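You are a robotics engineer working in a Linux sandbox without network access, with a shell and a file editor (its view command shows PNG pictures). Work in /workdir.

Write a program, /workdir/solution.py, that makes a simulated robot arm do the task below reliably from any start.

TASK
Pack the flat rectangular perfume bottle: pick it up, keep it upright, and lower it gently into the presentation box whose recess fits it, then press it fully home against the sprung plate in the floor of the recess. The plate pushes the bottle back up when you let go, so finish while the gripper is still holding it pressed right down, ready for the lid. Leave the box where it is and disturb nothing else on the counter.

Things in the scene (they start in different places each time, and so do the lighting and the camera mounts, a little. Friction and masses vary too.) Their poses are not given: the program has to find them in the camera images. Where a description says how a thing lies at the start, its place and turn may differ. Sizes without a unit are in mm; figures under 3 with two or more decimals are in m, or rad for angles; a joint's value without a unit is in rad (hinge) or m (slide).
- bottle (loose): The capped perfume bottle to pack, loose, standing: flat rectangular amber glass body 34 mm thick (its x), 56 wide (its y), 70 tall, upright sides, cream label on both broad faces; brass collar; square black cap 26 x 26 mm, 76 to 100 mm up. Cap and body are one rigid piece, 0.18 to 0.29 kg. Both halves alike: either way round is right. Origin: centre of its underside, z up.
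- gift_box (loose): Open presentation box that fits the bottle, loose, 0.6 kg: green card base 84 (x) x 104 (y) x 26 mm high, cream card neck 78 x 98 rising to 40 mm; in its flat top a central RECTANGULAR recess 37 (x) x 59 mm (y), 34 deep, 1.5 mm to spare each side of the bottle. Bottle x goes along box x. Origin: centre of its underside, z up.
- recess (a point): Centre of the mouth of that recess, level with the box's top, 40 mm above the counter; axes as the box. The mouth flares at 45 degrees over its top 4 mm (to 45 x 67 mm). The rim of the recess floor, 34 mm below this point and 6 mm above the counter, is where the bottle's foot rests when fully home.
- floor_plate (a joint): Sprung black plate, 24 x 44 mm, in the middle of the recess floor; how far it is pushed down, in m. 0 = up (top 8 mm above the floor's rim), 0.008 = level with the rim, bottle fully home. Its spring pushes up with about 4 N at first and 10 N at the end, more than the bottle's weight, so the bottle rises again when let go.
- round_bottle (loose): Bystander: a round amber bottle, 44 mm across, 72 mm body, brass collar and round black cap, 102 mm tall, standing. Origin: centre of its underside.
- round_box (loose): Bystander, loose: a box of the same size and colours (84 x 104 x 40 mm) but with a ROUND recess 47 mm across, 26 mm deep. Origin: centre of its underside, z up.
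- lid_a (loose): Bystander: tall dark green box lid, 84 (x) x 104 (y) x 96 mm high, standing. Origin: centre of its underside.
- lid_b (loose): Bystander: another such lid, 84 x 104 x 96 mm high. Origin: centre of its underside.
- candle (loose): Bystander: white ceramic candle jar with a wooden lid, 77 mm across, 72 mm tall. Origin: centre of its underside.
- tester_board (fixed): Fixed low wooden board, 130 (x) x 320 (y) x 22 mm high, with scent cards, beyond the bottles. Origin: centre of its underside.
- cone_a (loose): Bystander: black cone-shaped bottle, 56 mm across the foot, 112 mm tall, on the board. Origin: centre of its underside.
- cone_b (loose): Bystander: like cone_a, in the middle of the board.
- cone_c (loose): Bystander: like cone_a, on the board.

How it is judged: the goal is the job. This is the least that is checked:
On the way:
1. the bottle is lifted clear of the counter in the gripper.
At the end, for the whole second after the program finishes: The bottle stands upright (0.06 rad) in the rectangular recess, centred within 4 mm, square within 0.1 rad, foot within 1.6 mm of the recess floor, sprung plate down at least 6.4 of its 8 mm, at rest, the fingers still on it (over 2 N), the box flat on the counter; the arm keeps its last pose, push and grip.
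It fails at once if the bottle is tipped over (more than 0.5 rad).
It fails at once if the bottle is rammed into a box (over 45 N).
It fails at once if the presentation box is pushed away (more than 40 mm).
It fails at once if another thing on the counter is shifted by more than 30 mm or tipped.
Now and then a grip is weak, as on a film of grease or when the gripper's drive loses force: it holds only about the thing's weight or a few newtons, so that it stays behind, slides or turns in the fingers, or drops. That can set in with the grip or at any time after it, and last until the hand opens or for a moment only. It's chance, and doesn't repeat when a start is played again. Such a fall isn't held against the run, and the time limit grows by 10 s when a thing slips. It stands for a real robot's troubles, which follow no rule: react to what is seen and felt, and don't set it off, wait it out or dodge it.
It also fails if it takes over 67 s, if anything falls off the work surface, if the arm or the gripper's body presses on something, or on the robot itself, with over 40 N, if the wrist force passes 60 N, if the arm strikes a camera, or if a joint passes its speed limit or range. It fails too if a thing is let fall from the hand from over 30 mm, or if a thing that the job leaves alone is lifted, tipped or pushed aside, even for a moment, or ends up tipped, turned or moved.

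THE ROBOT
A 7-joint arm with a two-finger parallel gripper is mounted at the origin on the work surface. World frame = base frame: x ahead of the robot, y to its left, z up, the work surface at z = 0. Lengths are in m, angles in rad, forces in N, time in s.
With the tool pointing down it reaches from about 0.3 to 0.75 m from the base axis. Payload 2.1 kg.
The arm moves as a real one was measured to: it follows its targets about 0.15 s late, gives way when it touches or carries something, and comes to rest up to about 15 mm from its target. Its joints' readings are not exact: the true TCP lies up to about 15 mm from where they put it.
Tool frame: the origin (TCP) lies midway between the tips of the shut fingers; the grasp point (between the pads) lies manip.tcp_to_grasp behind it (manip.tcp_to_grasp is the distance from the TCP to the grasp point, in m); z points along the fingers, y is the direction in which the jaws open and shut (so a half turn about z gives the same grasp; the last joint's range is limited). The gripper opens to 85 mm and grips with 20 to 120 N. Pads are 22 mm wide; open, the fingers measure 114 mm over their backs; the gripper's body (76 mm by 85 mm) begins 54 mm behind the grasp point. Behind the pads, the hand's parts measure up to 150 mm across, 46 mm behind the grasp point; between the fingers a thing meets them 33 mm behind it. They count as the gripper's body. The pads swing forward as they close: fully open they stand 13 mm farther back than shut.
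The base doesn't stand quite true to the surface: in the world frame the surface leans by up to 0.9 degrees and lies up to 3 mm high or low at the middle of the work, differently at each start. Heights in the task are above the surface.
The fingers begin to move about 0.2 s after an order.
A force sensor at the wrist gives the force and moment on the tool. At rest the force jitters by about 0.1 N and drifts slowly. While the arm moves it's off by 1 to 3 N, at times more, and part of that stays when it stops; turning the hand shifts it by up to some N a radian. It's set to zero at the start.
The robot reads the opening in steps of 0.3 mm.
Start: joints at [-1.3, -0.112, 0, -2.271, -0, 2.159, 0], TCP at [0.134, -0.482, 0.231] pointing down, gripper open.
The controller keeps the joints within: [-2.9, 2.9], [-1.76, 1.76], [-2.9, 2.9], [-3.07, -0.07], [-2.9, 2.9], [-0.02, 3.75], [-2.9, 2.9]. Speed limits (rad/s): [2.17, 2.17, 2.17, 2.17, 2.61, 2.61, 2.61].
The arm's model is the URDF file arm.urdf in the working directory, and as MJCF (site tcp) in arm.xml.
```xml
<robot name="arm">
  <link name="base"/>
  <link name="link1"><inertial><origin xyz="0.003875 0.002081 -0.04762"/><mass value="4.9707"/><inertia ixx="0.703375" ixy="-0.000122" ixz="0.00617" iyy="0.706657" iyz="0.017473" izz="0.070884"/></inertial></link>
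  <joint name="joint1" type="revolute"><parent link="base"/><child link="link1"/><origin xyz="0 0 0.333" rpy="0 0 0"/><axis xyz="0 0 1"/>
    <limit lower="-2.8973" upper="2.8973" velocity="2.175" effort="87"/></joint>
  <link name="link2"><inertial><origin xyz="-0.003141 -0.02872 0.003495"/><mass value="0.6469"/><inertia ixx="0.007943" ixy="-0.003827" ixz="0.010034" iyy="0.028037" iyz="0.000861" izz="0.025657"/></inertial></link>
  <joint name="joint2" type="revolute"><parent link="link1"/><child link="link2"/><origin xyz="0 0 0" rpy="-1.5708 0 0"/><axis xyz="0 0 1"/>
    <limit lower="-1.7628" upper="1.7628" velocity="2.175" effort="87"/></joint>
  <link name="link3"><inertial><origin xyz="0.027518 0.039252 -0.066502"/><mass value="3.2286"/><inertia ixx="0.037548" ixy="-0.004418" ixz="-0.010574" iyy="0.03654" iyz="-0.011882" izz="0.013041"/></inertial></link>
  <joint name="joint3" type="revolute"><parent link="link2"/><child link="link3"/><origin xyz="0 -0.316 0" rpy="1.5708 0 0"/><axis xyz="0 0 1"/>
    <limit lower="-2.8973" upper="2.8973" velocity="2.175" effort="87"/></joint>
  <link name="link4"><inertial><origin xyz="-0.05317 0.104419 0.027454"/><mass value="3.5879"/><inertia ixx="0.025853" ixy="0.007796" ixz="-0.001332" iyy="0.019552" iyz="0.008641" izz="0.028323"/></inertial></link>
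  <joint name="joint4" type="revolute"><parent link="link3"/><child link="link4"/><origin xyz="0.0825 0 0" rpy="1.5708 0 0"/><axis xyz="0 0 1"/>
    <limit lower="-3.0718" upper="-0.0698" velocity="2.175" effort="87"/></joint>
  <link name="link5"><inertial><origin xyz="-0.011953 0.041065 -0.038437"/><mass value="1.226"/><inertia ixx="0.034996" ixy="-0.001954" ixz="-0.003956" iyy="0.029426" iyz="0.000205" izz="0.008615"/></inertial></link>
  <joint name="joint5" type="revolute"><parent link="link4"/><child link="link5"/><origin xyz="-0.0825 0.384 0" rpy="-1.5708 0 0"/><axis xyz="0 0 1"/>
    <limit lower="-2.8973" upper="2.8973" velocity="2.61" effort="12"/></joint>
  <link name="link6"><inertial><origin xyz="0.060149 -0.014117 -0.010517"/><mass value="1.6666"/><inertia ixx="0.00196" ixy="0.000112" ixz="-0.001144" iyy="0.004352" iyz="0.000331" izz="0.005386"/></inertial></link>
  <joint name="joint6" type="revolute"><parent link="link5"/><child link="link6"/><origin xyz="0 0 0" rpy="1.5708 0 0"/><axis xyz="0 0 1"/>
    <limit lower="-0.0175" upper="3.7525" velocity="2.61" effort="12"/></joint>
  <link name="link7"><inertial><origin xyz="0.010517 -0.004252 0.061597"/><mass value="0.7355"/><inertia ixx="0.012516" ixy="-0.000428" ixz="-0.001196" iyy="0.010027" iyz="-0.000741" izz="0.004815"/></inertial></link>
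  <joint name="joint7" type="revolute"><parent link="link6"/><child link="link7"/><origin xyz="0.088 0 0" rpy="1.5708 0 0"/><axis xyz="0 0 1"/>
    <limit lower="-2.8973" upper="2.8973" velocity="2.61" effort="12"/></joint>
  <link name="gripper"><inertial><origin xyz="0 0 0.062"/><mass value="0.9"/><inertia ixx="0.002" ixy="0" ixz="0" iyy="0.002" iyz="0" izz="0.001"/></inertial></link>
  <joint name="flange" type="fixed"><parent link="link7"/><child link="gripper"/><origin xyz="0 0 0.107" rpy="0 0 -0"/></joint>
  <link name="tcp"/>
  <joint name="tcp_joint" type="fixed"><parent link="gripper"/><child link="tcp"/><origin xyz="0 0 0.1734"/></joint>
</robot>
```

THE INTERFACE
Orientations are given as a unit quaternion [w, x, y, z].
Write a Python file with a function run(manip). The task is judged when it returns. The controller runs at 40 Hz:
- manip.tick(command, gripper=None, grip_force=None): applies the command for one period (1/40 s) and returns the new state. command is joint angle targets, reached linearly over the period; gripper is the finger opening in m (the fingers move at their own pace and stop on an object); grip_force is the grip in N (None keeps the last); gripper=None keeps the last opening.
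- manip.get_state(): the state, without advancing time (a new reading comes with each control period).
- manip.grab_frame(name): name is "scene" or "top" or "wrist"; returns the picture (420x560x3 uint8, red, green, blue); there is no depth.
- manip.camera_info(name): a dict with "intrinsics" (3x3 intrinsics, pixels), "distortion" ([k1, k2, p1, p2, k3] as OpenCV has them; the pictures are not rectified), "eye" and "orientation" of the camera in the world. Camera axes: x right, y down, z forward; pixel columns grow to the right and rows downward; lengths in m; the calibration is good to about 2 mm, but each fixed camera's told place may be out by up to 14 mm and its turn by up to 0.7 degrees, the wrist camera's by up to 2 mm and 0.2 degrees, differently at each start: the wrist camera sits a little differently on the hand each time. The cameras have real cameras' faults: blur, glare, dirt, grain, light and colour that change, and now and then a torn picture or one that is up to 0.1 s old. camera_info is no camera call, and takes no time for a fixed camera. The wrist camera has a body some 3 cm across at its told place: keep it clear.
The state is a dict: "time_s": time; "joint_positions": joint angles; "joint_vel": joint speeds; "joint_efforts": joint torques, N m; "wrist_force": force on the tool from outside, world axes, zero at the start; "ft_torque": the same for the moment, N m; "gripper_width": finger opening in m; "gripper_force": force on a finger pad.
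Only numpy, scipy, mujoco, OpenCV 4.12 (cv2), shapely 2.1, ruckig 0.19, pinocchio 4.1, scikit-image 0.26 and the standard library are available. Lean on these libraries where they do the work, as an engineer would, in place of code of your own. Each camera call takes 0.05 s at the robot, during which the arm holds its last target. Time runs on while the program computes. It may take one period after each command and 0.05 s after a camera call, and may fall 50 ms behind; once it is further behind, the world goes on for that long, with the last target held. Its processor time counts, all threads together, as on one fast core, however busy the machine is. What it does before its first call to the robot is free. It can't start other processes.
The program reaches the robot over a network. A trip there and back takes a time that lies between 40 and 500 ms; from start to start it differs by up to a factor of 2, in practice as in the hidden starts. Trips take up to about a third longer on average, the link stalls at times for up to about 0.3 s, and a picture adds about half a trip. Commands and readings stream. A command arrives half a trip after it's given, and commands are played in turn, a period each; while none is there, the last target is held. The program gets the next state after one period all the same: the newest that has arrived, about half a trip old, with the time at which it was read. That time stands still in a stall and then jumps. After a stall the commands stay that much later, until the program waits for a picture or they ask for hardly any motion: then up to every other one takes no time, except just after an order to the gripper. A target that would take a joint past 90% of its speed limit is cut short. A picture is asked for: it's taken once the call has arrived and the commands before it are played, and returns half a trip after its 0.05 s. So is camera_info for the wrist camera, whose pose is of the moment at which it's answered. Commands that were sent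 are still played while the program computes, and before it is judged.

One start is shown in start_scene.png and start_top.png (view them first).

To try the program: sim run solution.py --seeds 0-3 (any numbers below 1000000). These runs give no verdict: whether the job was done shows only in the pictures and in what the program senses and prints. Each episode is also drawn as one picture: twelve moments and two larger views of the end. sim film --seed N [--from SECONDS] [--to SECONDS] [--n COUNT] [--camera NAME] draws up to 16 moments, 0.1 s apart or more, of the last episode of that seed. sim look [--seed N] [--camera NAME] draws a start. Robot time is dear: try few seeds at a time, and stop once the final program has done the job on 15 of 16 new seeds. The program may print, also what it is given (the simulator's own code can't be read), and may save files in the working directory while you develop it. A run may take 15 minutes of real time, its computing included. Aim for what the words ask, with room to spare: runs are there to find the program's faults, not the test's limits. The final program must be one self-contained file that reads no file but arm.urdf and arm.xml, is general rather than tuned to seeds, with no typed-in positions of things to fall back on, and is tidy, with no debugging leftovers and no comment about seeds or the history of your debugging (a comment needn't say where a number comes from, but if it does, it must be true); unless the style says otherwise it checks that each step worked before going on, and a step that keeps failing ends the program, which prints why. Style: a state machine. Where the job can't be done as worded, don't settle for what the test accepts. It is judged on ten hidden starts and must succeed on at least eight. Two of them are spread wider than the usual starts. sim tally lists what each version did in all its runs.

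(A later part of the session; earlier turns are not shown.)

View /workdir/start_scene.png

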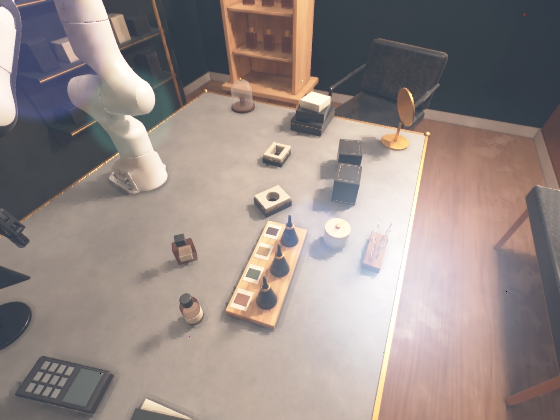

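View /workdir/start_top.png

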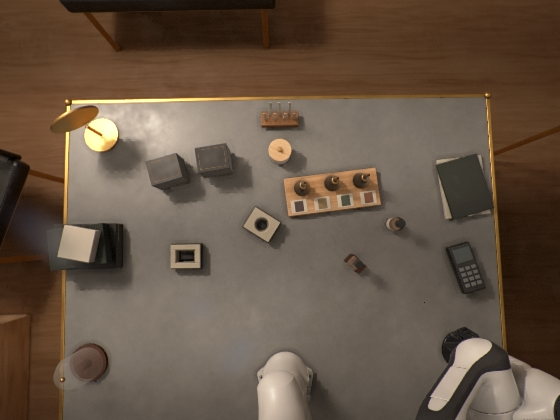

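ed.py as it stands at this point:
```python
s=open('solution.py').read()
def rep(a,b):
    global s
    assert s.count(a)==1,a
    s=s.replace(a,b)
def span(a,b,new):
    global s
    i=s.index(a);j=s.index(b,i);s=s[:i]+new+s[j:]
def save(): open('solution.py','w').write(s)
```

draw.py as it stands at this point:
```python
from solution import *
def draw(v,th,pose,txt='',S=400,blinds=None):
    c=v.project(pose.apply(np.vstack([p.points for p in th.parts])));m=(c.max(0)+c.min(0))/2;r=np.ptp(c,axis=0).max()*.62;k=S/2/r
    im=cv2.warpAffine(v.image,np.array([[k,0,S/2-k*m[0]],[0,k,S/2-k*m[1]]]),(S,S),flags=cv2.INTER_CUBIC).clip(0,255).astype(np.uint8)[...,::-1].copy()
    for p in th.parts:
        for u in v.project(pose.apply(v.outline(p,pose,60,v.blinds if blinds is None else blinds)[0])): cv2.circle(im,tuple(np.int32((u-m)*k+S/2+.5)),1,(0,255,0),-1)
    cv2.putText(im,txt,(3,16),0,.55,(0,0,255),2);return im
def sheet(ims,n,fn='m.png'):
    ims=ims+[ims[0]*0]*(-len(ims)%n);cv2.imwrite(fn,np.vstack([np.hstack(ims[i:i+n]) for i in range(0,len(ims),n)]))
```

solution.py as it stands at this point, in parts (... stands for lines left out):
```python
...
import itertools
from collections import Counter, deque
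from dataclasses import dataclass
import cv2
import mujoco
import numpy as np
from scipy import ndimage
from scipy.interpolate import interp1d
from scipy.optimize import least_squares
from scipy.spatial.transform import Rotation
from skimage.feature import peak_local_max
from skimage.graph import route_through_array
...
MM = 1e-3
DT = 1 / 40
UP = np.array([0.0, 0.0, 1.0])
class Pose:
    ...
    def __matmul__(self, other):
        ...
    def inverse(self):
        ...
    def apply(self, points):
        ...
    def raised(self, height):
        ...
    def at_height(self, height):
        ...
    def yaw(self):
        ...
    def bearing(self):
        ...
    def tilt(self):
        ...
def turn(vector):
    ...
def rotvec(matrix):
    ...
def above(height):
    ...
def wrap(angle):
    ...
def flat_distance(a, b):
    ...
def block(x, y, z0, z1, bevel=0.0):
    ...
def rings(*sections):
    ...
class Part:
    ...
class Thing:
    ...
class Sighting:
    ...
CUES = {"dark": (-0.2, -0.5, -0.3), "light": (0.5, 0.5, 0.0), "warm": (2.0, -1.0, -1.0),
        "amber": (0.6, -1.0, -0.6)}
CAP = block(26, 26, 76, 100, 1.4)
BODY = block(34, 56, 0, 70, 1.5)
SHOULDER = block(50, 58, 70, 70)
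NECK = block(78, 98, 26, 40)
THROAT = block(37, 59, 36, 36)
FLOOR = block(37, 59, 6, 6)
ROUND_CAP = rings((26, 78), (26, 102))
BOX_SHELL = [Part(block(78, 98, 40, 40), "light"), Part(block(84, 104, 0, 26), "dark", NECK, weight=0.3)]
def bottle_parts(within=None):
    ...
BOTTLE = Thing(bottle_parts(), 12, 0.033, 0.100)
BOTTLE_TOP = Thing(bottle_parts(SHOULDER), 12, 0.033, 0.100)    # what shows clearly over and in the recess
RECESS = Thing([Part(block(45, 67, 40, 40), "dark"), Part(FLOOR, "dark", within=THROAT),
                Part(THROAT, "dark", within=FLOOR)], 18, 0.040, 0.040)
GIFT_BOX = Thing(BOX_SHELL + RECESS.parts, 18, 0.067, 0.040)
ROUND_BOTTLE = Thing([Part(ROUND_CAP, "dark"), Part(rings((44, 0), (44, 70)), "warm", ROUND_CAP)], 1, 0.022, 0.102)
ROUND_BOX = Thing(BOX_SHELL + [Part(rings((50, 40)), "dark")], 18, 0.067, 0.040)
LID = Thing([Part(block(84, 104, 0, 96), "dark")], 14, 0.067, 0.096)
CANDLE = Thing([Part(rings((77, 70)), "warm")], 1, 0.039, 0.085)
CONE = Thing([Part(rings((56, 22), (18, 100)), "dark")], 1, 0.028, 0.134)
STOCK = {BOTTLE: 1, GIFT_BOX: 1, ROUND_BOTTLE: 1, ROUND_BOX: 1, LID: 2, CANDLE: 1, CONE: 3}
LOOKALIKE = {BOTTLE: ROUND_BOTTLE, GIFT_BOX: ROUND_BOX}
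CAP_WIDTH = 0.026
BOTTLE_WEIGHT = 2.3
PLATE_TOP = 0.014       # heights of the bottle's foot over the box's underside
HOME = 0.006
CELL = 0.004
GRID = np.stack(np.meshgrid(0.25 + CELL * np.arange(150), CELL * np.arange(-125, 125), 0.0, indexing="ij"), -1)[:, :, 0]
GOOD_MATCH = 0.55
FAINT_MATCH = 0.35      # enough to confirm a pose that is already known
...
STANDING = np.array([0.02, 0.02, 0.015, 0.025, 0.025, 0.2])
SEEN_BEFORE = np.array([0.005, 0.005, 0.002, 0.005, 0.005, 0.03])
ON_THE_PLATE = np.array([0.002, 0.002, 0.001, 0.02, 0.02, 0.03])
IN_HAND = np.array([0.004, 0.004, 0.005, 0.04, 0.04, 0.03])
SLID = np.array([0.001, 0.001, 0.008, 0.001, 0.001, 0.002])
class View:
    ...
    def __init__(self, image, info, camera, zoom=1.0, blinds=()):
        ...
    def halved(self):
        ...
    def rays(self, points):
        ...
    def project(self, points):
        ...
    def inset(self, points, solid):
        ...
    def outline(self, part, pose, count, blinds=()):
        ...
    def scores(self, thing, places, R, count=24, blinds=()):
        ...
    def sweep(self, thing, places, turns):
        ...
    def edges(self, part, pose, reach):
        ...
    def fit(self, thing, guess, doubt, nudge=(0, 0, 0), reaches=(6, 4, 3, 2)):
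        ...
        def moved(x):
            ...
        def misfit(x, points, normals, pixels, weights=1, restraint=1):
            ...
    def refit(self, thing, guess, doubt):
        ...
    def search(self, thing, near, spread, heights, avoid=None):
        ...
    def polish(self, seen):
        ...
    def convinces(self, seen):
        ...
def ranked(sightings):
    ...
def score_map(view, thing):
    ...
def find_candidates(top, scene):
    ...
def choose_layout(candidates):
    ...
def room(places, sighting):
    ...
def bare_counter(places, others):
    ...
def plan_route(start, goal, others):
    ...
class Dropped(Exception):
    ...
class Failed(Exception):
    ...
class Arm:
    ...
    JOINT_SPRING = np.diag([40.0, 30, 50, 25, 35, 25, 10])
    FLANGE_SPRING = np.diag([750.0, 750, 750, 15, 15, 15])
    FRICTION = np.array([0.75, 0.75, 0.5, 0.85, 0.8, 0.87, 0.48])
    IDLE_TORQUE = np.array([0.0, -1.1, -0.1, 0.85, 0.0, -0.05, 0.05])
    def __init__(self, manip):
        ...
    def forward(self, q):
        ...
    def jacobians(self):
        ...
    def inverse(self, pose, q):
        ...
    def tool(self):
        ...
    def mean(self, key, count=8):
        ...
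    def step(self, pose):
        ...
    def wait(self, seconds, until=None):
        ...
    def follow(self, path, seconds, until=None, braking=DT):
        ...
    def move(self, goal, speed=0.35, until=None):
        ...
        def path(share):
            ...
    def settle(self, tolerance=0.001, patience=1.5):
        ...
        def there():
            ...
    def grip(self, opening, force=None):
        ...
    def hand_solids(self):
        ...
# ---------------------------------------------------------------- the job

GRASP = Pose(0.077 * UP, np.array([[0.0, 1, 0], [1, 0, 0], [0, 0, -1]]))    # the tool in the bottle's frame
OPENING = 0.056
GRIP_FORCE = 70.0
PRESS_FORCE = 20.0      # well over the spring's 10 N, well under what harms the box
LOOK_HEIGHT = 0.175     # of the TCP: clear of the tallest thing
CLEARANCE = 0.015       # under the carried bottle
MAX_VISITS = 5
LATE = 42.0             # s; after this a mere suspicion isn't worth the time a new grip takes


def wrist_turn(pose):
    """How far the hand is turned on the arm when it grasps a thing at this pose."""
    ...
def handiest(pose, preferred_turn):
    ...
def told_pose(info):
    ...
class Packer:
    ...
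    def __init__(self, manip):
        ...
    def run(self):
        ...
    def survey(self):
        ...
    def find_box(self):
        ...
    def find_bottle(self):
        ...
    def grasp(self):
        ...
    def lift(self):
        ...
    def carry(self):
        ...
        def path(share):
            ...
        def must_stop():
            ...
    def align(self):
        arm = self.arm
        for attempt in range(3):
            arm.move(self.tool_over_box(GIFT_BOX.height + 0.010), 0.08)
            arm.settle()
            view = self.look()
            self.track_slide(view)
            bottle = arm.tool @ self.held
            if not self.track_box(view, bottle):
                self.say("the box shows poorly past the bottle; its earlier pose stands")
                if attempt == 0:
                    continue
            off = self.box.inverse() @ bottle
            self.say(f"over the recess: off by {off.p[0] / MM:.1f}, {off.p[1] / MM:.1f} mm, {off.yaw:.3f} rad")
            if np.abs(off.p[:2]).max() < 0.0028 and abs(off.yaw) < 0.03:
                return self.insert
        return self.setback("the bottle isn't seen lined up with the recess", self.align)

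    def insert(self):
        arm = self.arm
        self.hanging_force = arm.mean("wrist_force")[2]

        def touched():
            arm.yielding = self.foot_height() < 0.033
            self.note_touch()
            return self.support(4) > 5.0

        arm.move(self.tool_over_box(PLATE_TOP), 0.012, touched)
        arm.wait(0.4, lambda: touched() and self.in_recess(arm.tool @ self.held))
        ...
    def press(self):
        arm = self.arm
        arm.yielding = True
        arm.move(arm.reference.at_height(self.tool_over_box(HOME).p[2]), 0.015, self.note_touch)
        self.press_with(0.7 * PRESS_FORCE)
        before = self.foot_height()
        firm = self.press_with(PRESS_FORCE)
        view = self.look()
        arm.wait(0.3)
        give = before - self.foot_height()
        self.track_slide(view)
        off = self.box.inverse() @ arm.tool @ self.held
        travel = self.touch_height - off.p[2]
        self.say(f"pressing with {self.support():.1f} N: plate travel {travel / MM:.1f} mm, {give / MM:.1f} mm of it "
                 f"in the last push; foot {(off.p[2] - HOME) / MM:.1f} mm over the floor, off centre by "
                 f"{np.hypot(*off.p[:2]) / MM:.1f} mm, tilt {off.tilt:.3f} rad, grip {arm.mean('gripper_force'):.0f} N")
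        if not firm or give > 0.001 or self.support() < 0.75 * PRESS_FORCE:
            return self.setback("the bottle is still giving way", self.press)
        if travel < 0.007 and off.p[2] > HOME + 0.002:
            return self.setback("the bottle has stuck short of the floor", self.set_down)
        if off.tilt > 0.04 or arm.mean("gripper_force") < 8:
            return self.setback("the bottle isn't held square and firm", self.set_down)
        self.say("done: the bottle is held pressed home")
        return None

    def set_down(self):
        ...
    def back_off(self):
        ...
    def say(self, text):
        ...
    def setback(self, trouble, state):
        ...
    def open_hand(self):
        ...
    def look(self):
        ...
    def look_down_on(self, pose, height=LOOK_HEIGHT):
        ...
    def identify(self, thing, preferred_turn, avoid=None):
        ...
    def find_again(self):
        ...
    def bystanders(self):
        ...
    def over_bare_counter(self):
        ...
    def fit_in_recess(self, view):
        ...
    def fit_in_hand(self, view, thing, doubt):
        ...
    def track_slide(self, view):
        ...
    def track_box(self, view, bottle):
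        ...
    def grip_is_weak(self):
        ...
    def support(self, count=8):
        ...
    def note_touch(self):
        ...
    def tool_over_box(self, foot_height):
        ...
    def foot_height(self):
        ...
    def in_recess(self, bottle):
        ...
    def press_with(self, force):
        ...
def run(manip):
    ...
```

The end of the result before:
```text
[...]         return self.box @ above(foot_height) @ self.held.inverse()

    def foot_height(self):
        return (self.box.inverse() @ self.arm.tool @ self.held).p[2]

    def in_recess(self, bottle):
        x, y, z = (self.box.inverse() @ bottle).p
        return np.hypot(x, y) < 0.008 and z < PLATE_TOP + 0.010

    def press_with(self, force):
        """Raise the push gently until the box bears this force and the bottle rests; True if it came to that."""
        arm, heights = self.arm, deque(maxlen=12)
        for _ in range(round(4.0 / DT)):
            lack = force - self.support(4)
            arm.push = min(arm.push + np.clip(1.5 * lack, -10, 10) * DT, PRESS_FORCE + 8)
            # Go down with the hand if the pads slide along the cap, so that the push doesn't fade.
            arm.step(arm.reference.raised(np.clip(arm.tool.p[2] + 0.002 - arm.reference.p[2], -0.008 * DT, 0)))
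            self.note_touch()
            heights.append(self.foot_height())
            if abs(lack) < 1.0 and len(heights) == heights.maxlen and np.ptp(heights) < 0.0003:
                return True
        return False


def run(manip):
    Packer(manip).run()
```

```bash
cd /workdir; python3 - <<'E'
from ed import *
rep("CLEARANCE = 0.015       # under the carried bottle","CLEARANCE = 0.025       # under the carried bottle: more than it can slide in the fingers")
rep("arm.move(self.tool_over_box(GIFT_BOX.height + 0.010), 0.08)","arm.move(self.tool_over_box(GIFT_BOX.height + 0.013), 0.04)")
rep("        def touched():\n            arm.yielding = self.foot_height() < 0.033","        def touched():\n            arm.yielding = self.foot_height() < 0.033   # past the flare the walls guide it")
save()
E
sim run solution.py --seeds 200-203
```

```text
seed 200: ran (37.83 s, 4.91 s of it while the program computed)
  peaks (forces smoothed over 0.04 s; joint_speed as a share of its limit): {'wrist_N': 17.72, 'joint_speed': 0.53}
  printed:
    [  8.3 s] the box is at [0.515 0.385 0.007]
    [ 12.3 s] the bottle is at [ 0.482 -0.109  0.002]
    [ 19.6 s] lifted, weight 3.1 N
    [ 19.6 s] carrying 0.58 m at 72 mm
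    [ 27.9 s] over the recess: off by 2.1, 2.1 mm, -0.002 rad
    [ 36.3 s] pressing with 20.3 N: plate travel 8.5 mm, 0.3 mm of it in the last push; foot -1.8 mm over the floor, off centre by 1.8 mm, tilt 0.001 rad, grip 72 N
    [ 36.3 s] done: the bottle is held pressed home
seed 201: ran (35.68 s, 5.02 s of it while the program computed)
  peaks (forces smoothed over 0.04 s; joint_speed as a share of its limit): {'wrist_N': 17.31, 'joint_speed': 0.58}
  printed:
    [  8.0 s] the box is at [0.384 0.409 0.006]
    [ 11.4 s] the bottle is at [ 0.469 -0.144 -0.001]
    [ 17.6 s] lifted, weight 2.4 N
    [ 17.6 s] carrying 0.58 m at 71 mm
    [ 25.7 s] over the recess: off by 0.0, 1.9 mm, -0.006 rad
    [ 34.2 s] pressing with 19.6 N: plate travel 8.1 mm, 0.3 mm of it in the last push; foot -2.0 mm over the floor, off centre by 2.6 mm, tilt 0.002 rad, grip 71 N
    [ 34.2 s] done: the bottle is held pressed home
seed 202: ran (37.73 s, 4.86 s of it while the program computed)
  peaks (forces smoothed over 0.04 s; joint_speed as a share of its limit): {'wrist_N': 18.91, 'joint_speed': 0.58}
  printed:
    [  8.0 s] the box is at [0.44  0.333 0.005]
    [ 11.7 s] the bottle is at [ 0.403 -0.248  0.001]
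    [ 19.2 s] lifted, weight 2.0 N
    [ 19.2 s] carrying 0.60 m at 70 mm
    [ 27.6 s] over the recess: off by -1.2, 1.7 mm, -0.002 rad
    [ 36.2 s] pressing with 20.5 N: plate travel 8.1 mm, 0.3 mm of it in the last push; foot -2.4 mm over the floor, off centre by 2.6 mm, tilt 0.001 rad, grip 71 N
    [ 36.2 s] done: the bottle is held pressed home
seed 203: ran (37.29 s, 5.02 s of it while the program computed)
  peaks (forces smoothed over 0.04 s; joint_speed as a share of its limit): {'wrist_N': 17.26, 'joint_speed': 0.55}
  printed:
    [  8.0 s] the box is at [0.464 0.383 0.004]
    [ 11.7 s] the bottle is at [ 0.559 -0.297  0.006]
    [ 17.5 s] lifted, weight 2.4 N
    [ 17.5 s] carrying 0.80 m at 71 mm
    [ 27.3 s] over the recess: off by -0.6, 1.4 mm, -0.004 rad
    [ 35.8 s] pressing with 19.6 N: plate travel 8.4 mm, 0.2 mm of it in the last push; foot -2.6 mm over the floor, off centre by 2.4 mm, tilt 0.002 rad, grip 71 N
    [ 35.8 s] done: the bottle is held pressed home
seed 200 drawn, picture: /workdir/pics/film_16_200.png
seed 201 drawn, picture: /workdir/pics/film_16_201.png
seed 202 drawn, picture: /workdir/pics/film_16_202.png
seed 203 drawn, picture: /workdir/pics/film_16_203.png
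4 run
```

```bash
cd /workdir; sim run solution.py --seeds 204-209 | grep -v -e ' is at' -e drawn -e printed; sim tally | tail -2
```

View /workdir/pics/film_16_200.png

```text
seed 204: ran (36.05 s, 4.7 s of it while the program computed)
  peaks (forces smoothed over 0.04 s; joint_speed as a share of its limit): {'wrist_N': 17.62, 'joint_speed': 0.58}
    [ 18.2 s] lifted, weight 2.5 N
    [ 18.2 s] carrying 0.57 m at 73 mm
    [ 26.1 s] over the recess: off by 1.7, 0.4 mm, -0.002 rad
    [ 34.5 s] pressing with 20.4 N: plate travel 8.1 mm, 0.2 mm of it in the last push; foot -1.6 mm over the floor, off centre by 2.6 mm, tilt 0.001 rad, grip 71 N
    [ 34.5 s] done: the bottle is held pressed home
seed 205: ran (37.34 s, 4.55 s of it while the program computed)
  peaks (forces smoothed over 0.04 s; joint_speed as a share of its limit): {'wrist_N': 18.11, 'joint_speed': 0.53}
    [ 16.5 s] lifted, weight 2.0 N
    [ 16.5 s] carrying 0.67 m at 73 mm
    [ 25.3 s] over the recess: off by 0.5, 2.1 mm, -0.001 rad
    [ 35.8 s] the bottle has slid 7 mm in the fingers
    [ 35.8 s] pressing with 20.0 N: plate travel 11.0 mm, 0.1 mm of it in the last push; foot -2.2 mm over the floor, off centre by 0.5 mm, tilt 0.001 rad, grip 101 N
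    [ 35.8 s] done: the bottle is held pressed home
seed 206: ran (34.26 s, 4.61 s of it while the program computed)
  peaks (forces smoothed over 0.04 s; joint_speed as a share of its limit): {'wrist_N': 18.4, 'joint_speed': 0.59}
    [ 17.4 s] lifted, weight 2.2 N
    [ 17.4 s] carrying 0.47 m at 67 mm
    [ 24.5 s] over the recess: off by 0.4, -0.9 mm, -0.007 rad
    [ 32.8 s] pressing with 20.3 N: plate travel 8.1 mm, 0.2 mm of it in the last push; foot -2.0 mm over the floor, off centre by 3.0 mm, tilt 0.003 rad, grip 71 N
    [ 32.8 s] done: the bottle is held pressed home
seed 207: ran (39.26 s, 4.65 s of it while the program computed)
  peaks (forces smoothed over 0.04 s; joint_speed as a share of its limit): {'wrist_N': 19.09, 'joint_speed': 0.58}
    [ 20.0 s] lifted, weight 1.9 N
    [ 20.0 s] carrying 0.70 m at 76 mm
    [ 29.0 s] over the recess: off by 0.9, -0.3 mm, -0.003 rad
    [ 37.7 s] pressing with 20.9 N: plate travel 8.3 mm, 0.2 mm of it in the last push; foot -2.0 mm over the floor, off centre by 1.4 mm, tilt 0.001 rad, grip 71 N
    [ 37.7 s] done: the bottle is held pressed home
seed 208: ran (37.95 s, 4.37 s of it while the program computed)
  peaks (forces smoothed over 0.04 s; joint_speed as a share of its limit): {'wrist_N': 18.32, 'joint_speed': 0.49}
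    [ 17.9 s] lifted, weight 2.7 N
    [ 17.9 s] carrying 0.84 m at 78 mm
    [ 28.0 s] over the recess: off by 0.1, 1.2 mm, 0.004 rad
    [ 36.4 s] pressing with 21.0 N: plate travel 8.8 mm, 0.4 mm of it in the last push; foot -2.4 mm over the floor, off centre by 2.4 mm, tilt 0.001 rad, grip 72 N
    [ 36.4 s] done: the bottle is held pressed home
seed 209: ran (34.96 s, 4.54 s of it while the program computed)
  peaks (forces smoothed over 0.04 s; joint_speed as a share of its limit): {'wrist_N': 17.49, 'joint_speed': 0.45}
    [ 18.1 s] lifted, weight 2.6 N
    [ 18.1 s] carrying 0.46 m at 74 mm
    [ 25.2 s] over the recess: off by 1.9, -0.5 mm, 0.003 rad
    [ 33.4 s] pressing with 20.5 N: plate travel 8.5 mm, 0.3 mm of it in the last push; foot -1.5 mm over the floor, off centre by 1.0 mm, tilt 0.002 rad, grip 72 N
    [ 33.4 s] done: the bottle is held pressed home
6 run
version 9, dev.py: 1 runs, on seeds 11; peak wrist force 7 N, highest fall 39 mm, largest shift of a thing to be left alone 0 mm
version 10, solution.py as it stands: 10 runs, on seeds 200-209; peak wrist force 19 N, highest fall 0 mm, largest shift of a thing to be left alone 0 mm
```

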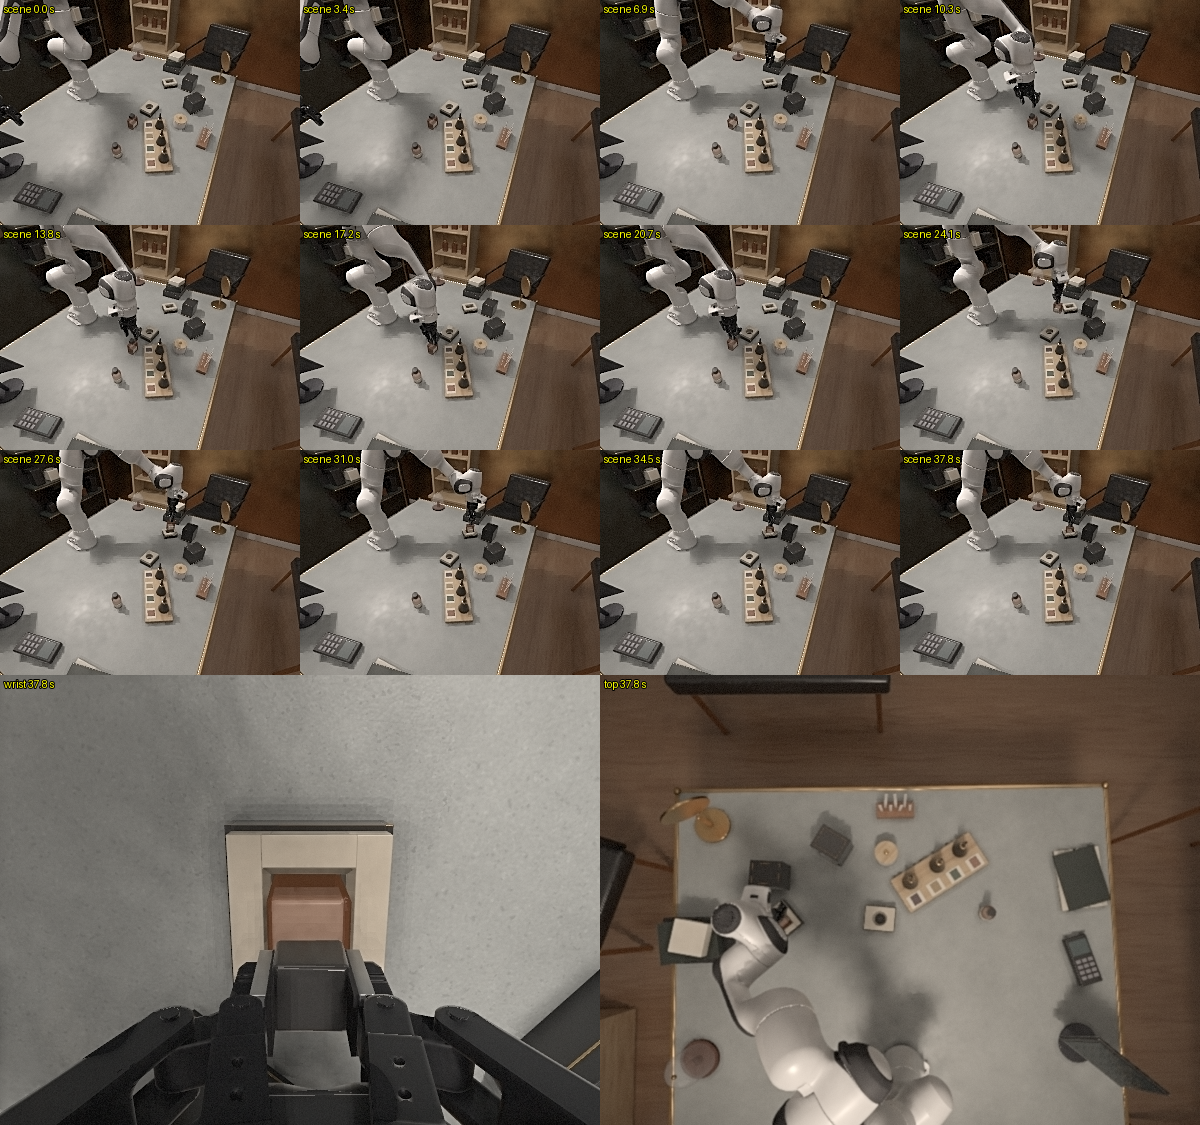

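```bash
cd /workdir; sim run solution.py --seeds 210-215 | grep -v -e ' is at' -e drawn -e printed; sim tally | tail -1; python3 -c "
from draw import *
import glob
ims=[]
for s in range(200,216):
    im=cv2.imread(glob.glob(f'pics/film_*_{s}.png')[-1]);a=cv2.resize(im[800:1060,190:430],None,fx=1.7,fy=1.7);cv2.putText(a,str(s),(4,20),0,.7,(0,0,255),2);ims.append(a)
sheet(ims,4)"
```

View /workdir/m.png

```text
seed 210: ran (36.71 s, 4.35 s of it while the program computed)
  peaks (forces smoothed over 0.04 s; joint_speed as a share of its limit): {'wrist_N': 17.65, 'joint_speed': 0.5}
    [ 17.8 s] lifted, weight 2.4 N
    [ 17.8 s] carrying 0.68 m at 69 mm
    [ 26.9 s] over the recess: off by 0.4, 1.8 mm, 0.000 rad
    [ 35.2 s] pressing with 20.1 N: plate travel 8.4 mm, 0.2 mm of it in the last push; foot -1.5 mm over the floor, off centre by 1.7 mm, tilt 0.001 rad, grip 72 N
    [ 35.2 s] done: the bottle is held pressed home
seed 211: ran (38.98 s, 4.57 s of it while the program computed)
  peaks (forces smoothed over 0.04 s; joint_speed as a share of its limit): {'wrist_N': 18.0, 'joint_speed': 0.57}
    [ 19.1 s] lifted, weight 2.4 N
    [ 19.1 s] carrying 0.78 m at 75 mm
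    [ 28.8 s] over the recess: off by -0.0, 2.2 mm, -0.004 rad
    [ 37.4 s] pressing with 20.4 N: plate travel 8.5 mm, 0.3 mm of it in the last push; foot -2.3 mm over the floor, off centre by 2.5 mm, tilt 0.001 rad, grip 71 N
    [ 37.4 s] done: the bottle is held pressed home
seed 212: ran (31.06 s, 4.42 s of it while the program computed)
  peaks (forces smoothed over 0.04 s; joint_speed as a share of its limit): {'wrist_N': 17.37, 'joint_speed': 0.59}
    [ 16.1 s] lifted, weight 2.8 N
    [ 16.1 s] carrying 0.18 m at 74 mm
    [ 21.4 s] over the recess: off by 0.8, -0.5 mm, 0.001 rad
    [ 29.6 s] pressing with 20.0 N: plate travel 8.1 mm, 0.3 mm of it in the last push; foot -1.4 mm over the floor, off centre by 1.3 mm, tilt 0.002 rad, grip 72 N
    [ 29.6 s] done: the bottle is held pressed home
seed 213: ran (30.77 s, 4.53 s of it while the program computed)
  peaks (forces smoothed over 0.04 s; joint_speed as a share of its limit): {'wrist_N': 17.51, 'joint_speed': 0.48}
    [ 15.7 s] lifted, weight 2.5 N
    [ 15.7 s] carrying 0.30 m at 74 mm
    [ 20.9 s] over the recess: off by -0.1, 0.8 mm, -0.005 rad
    [ 29.2 s] pressing with 19.9 N: plate travel 8.6 mm, 0.2 mm of it in the last push; foot -2.6 mm over the floor, off centre by 2.8 mm, tilt 0.002 rad, grip 71 N
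    [ 29.2 s] done: the bottle is held pressed home
seed 214: ran (35.38 s, 4.34 s of it while the program computed)
  peaks (forces smoothed over 0.04 s; joint_speed as a share of its limit): {'wrist_N': 17.88, 'joint_speed': 0.56}
    [ 18.2 s] lifted, weight 2.5 N
    [ 18.2 s] carrying 0.49 m at 75 mm
    [ 25.3 s] over the recess: off by 0.2, 1.7 mm, -0.005 rad
    [ 33.9 s] pressing with 20.3 N: plate travel 8.5 mm, 0.3 mm of it in the last push; foot -2.0 mm over the floor, off centre by 2.8 mm, tilt 0.001 rad, grip 71 N
    [ 33.9 s] done: the bottle is held pressed home
seed 215: ran (77.74 s, 6.34 s of it while the program computed)
  peaks (forces smoothed over 0.04 s; joint_speed as a share of its limit): {'wrist_N': 18.87, 'joint_speed': 0.53}
    [ 17.1 s] lifted, weight 2.6 N
    [ 17.1 s] carrying 0.51 m at 70 mm
    [ 24.5 s] over the recess: off by 0.5, 1.4 mm, -0.000 rad
    [ 33.1 s] the bottle has slid 10 mm in the fingers
    [ 33.1 s] pressing with 20.4 N: plate travel -1.1 mm, 0.3 mm of it in the last push; foot 7.7 mm over the floor, off centre by 6.5 mm, tilt 0.002 rad, grip 72 N
    [ 33.1 s] the bottle has stuck short of the floor; next: set_down
    [ 43.6 s] the bottle has slid 9 mm in the fingers
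    [ 43.6 s] pressing with 20.1 N: plate travel -0.1 mm, 0.3 mm of it in the last push; foot 8.3 mm over the floor, off centre by 4.5 mm, tilt 0.010 rad, grip 70 N
    [ 43.6 s] the bottle has stuck short of the floor; next: set_down
    [ 54.1 s] the bottle has slid 11 mm in the fingers
    [ 54.1 s] pressing with 20.8 N: plate travel 5.4 mm, 0.2 mm of it in the last push; foot 3.0 mm over the floor, off centre by 4.0 mm, tilt 0.013 rad, grip 13 N
    [ 54.1 s] the bottle has stuck short of the floor; next: set_down
    [ 64.0 s] the bottle has slid 10 mm in the fingers
    [ 64.0 s] pressing with 19.7 N: plate travel -0.7 mm, 0.2 mm of it in the last push; foot 9.7 mm over the floor, off centre by 5.1 mm, tilt 0.013 rad, grip 71 N
    [ 64.0 s] the bottle has stuck short of the floor; next: set_down
    [ 74.2 s] the bottle has slid 9 mm in the fingers
    [ 74.2 s] pressing with 20.7 N: plate travel 0.4 mm, 0.3 mm of it in the last push; foot 8.4 mm over the floor, off centre by 4.3 mm, tilt 0.017 rad, grip 71 N
    [ 74.2 s] the bottle has stuck short of the floor; next: set_down
    [ 76.3 s] FAILED: grasp was tried 5 times; last trouble: the bottle has stuck short of the floor
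6 run
version 10, solution.py as it stands: 16 runs, on seeds 200-215; peak wrist force 19 N, highest fall 1 mm, largest shift of a thing to be left alone 1 mm
```

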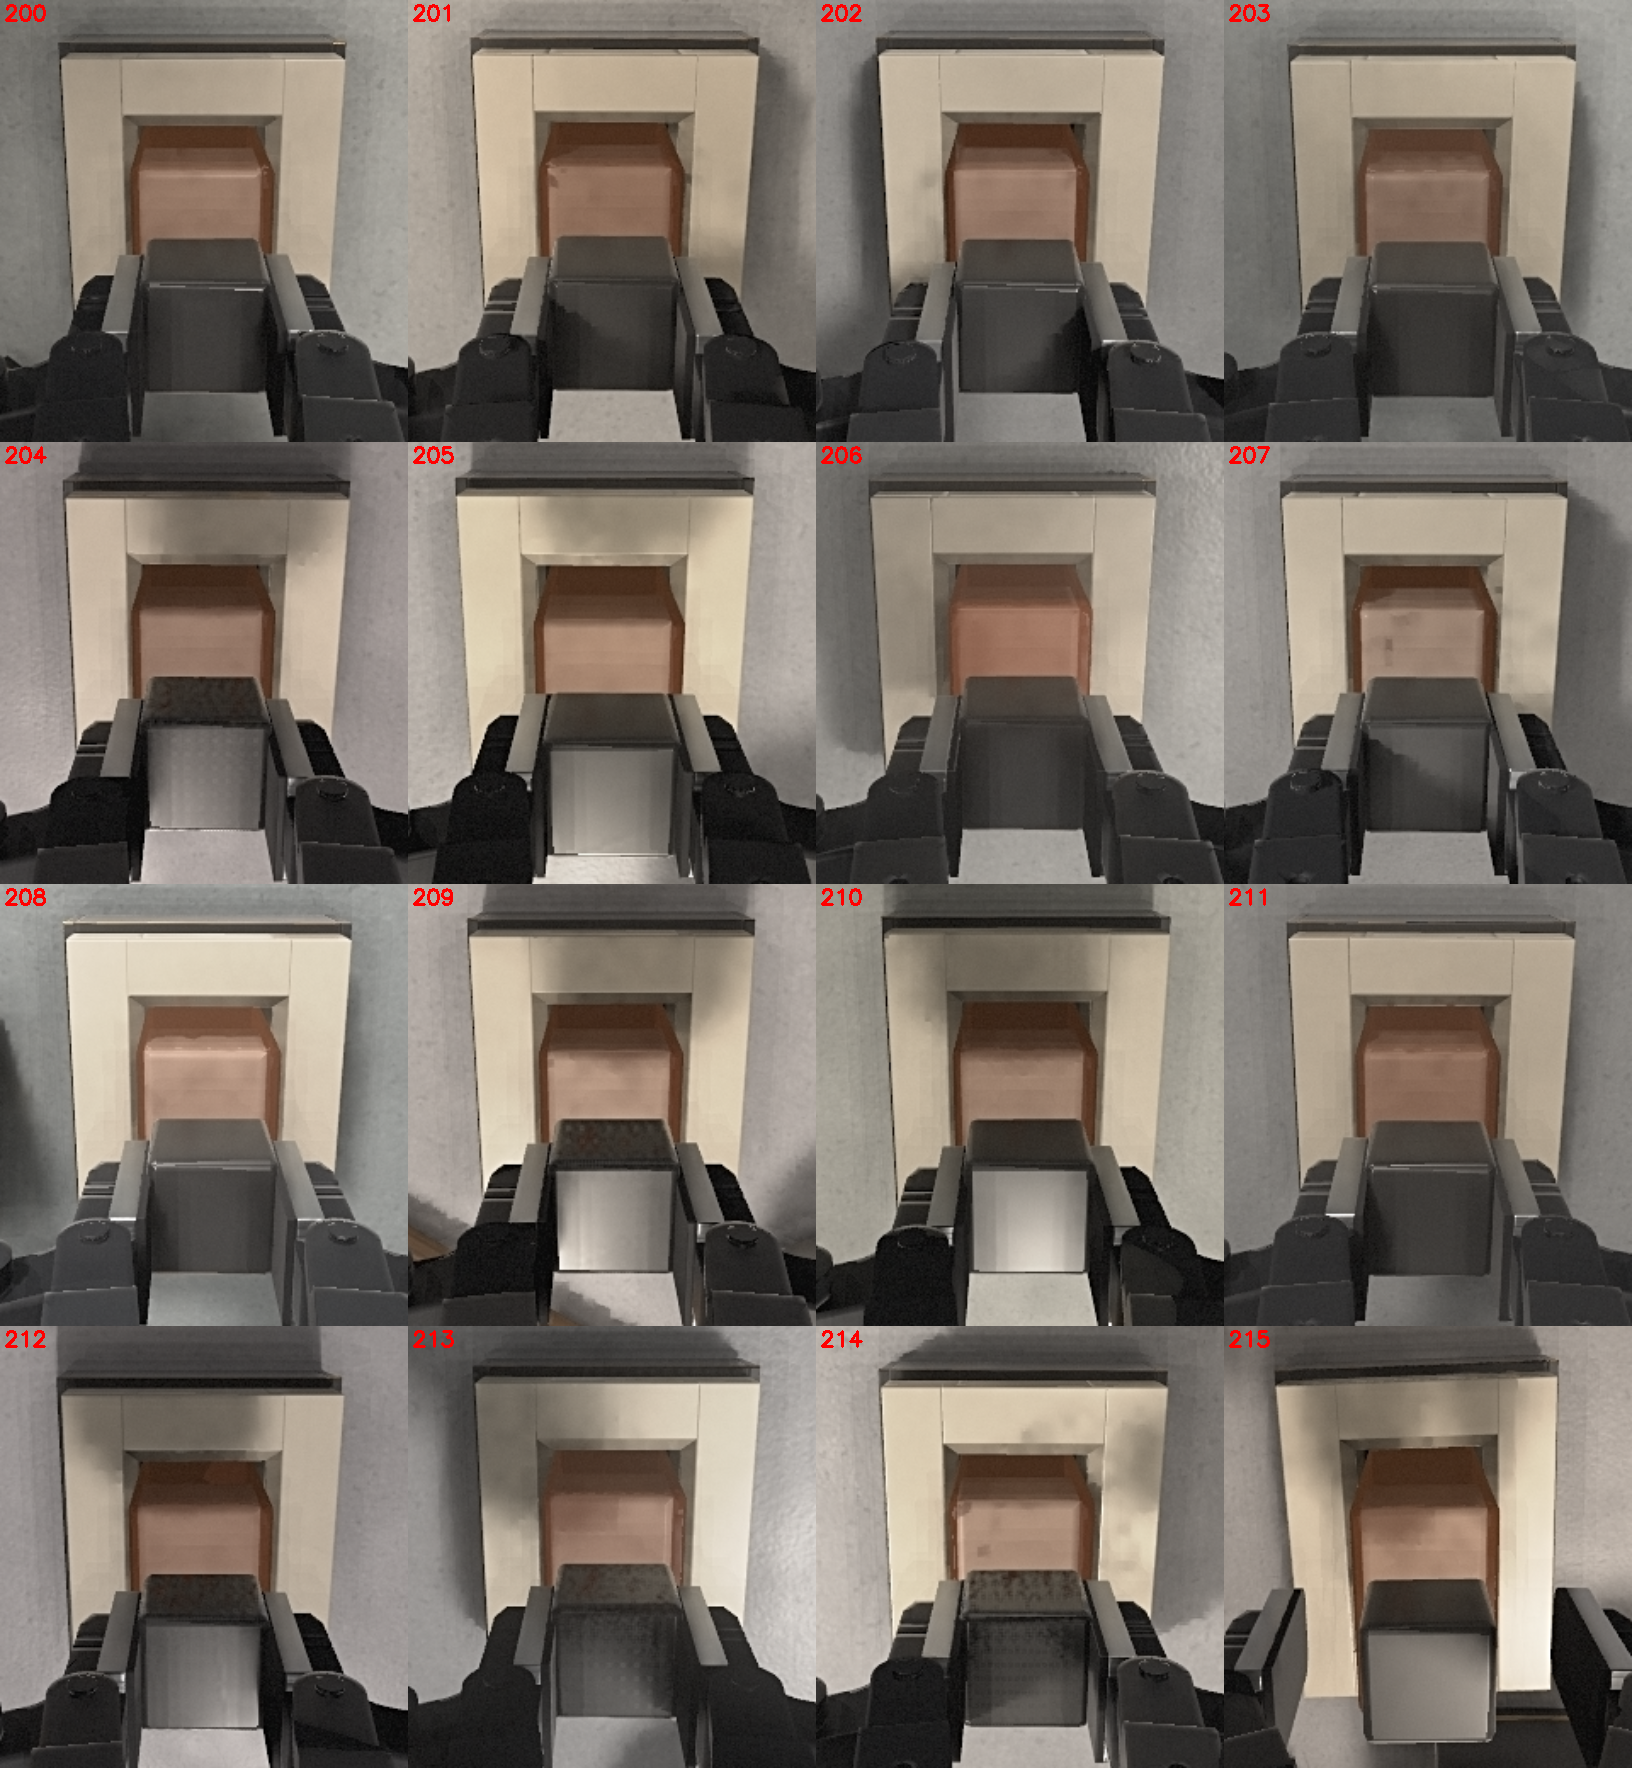

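```bash
cd /workdir; cp solution.py data/batch_version.py; python3 - <<'E'
from ed import *
rep('''        give = before - self.foot_height()
        self.track_slide(view)
''','''        felt = self.foot_height()
        give = before - felt
        # The plate's whole stroke, felt and ending at the floor, is surer than a picture of the glossy cap.
        if not (0.007 < self.touch_height - felt < 0.010 and felt < HOME + 0.002):
            self.track_slide(view)
''')
save()
E
diff data/batch_version.py solution.py; sim run solution.py --seeds 215; sim tally | tail -2; cp $(ls -t pics/film_*_215.png | head -1) m.png; grep -n -i -E 'seed|debug|pickle|open\(' solution.py
```

View /workdir/m.png

```text
771,772c771,775
<         give = before - self.foot_height()
<         self.track_slide(view)
---
>         felt = self.foot_height()
>         give = before - felt
>         # The plate's whole stroke, felt and ending at the floor, is surer than a picture of the glossy cap.
>         if not (0.007 < self.touch_height - felt < 0.010 and felt < HOME + 0.002):
>             self.track_slide(view)
seed 215: ran (34.06 s, 4.33 s of it while the program computed)
  peaks (forces smoothed over 0.04 s; joint_speed as a share of its limit): {'wrist_N': 18.39, 'joint_speed': 0.53}
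  printed:
    [  6.8 s] the box is at [0.542 0.278 0.005]
    [ 10.0 s] the bottle is at [ 0.422 -0.15   0.004]
    [ 16.5 s] lifted, weight 2.4 N
    [ 16.5 s] carrying 0.51 m at 70 mm
    [ 23.8 s] over the recess: off by 0.3, 1.4 mm, -0.011 rad
    [ 32.6 s] pressing with 21.0 N: plate travel 8.6 mm, 0.3 mm of it in the last push; foot -2.2 mm over the floor, off centre by 2.4 mm, tilt 0.002 rad, grip 72 N
    [ 32.6 s] done: the bottle is held pressed home
seed 215 drawn, picture: /workdir/pics/film_29_215.png
1 run
version 10, solution.py: 16 runs, on seeds 200-215; peak wrist force 19 N, highest fall 1 mm, largest shift of a thing to be left alone 1 mm
version 11, solution.py as it stands: 1 runs, on seeds 215; peak wrist force 18 N, highest fall 0 mm, largest shift of a thing to be left alone 0 mm
```

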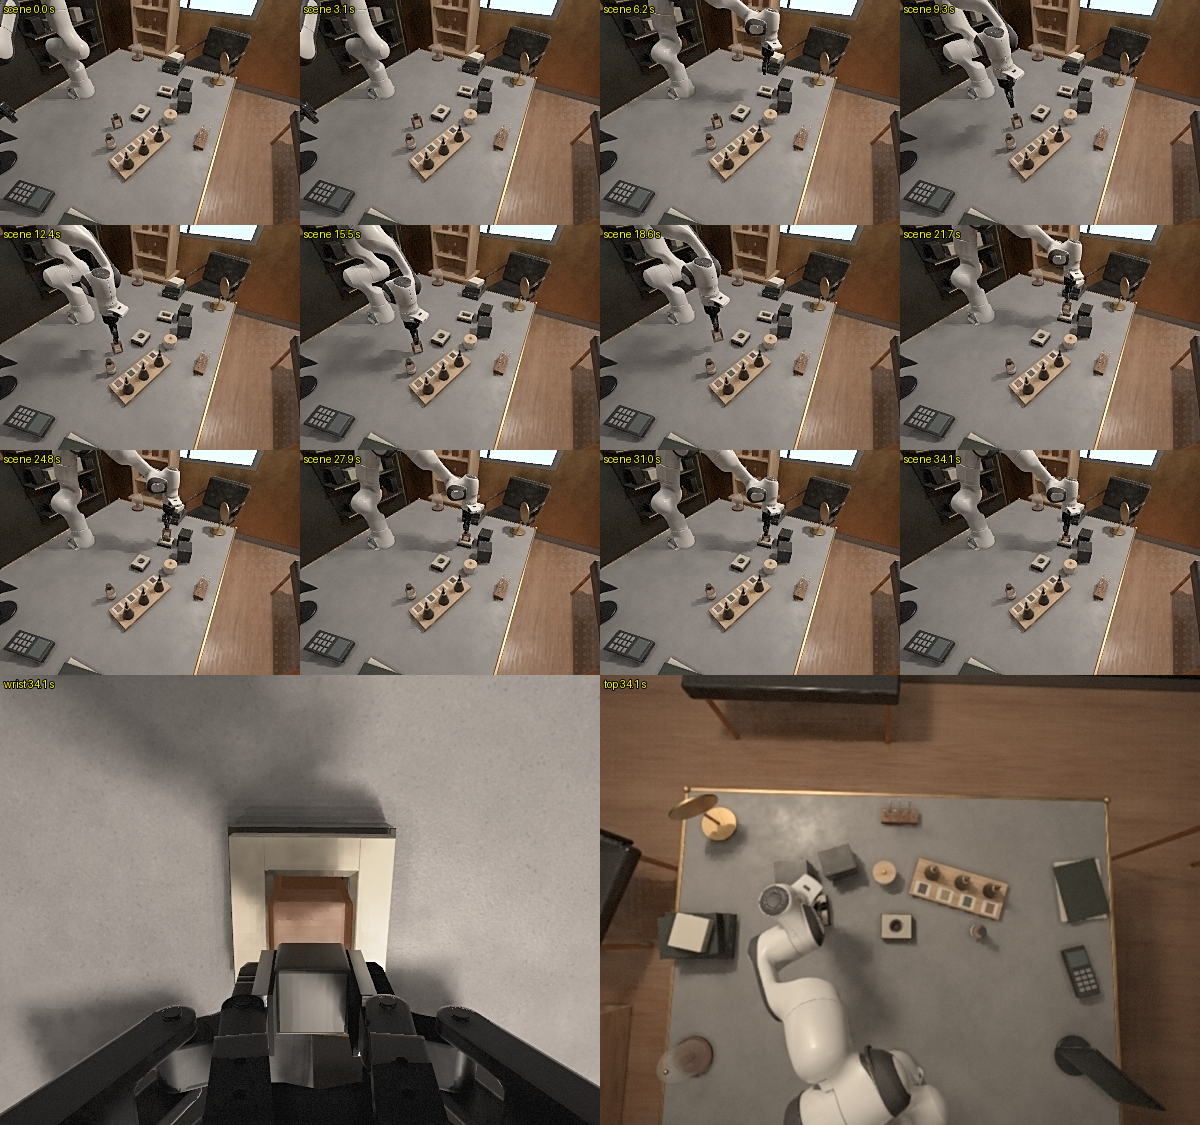

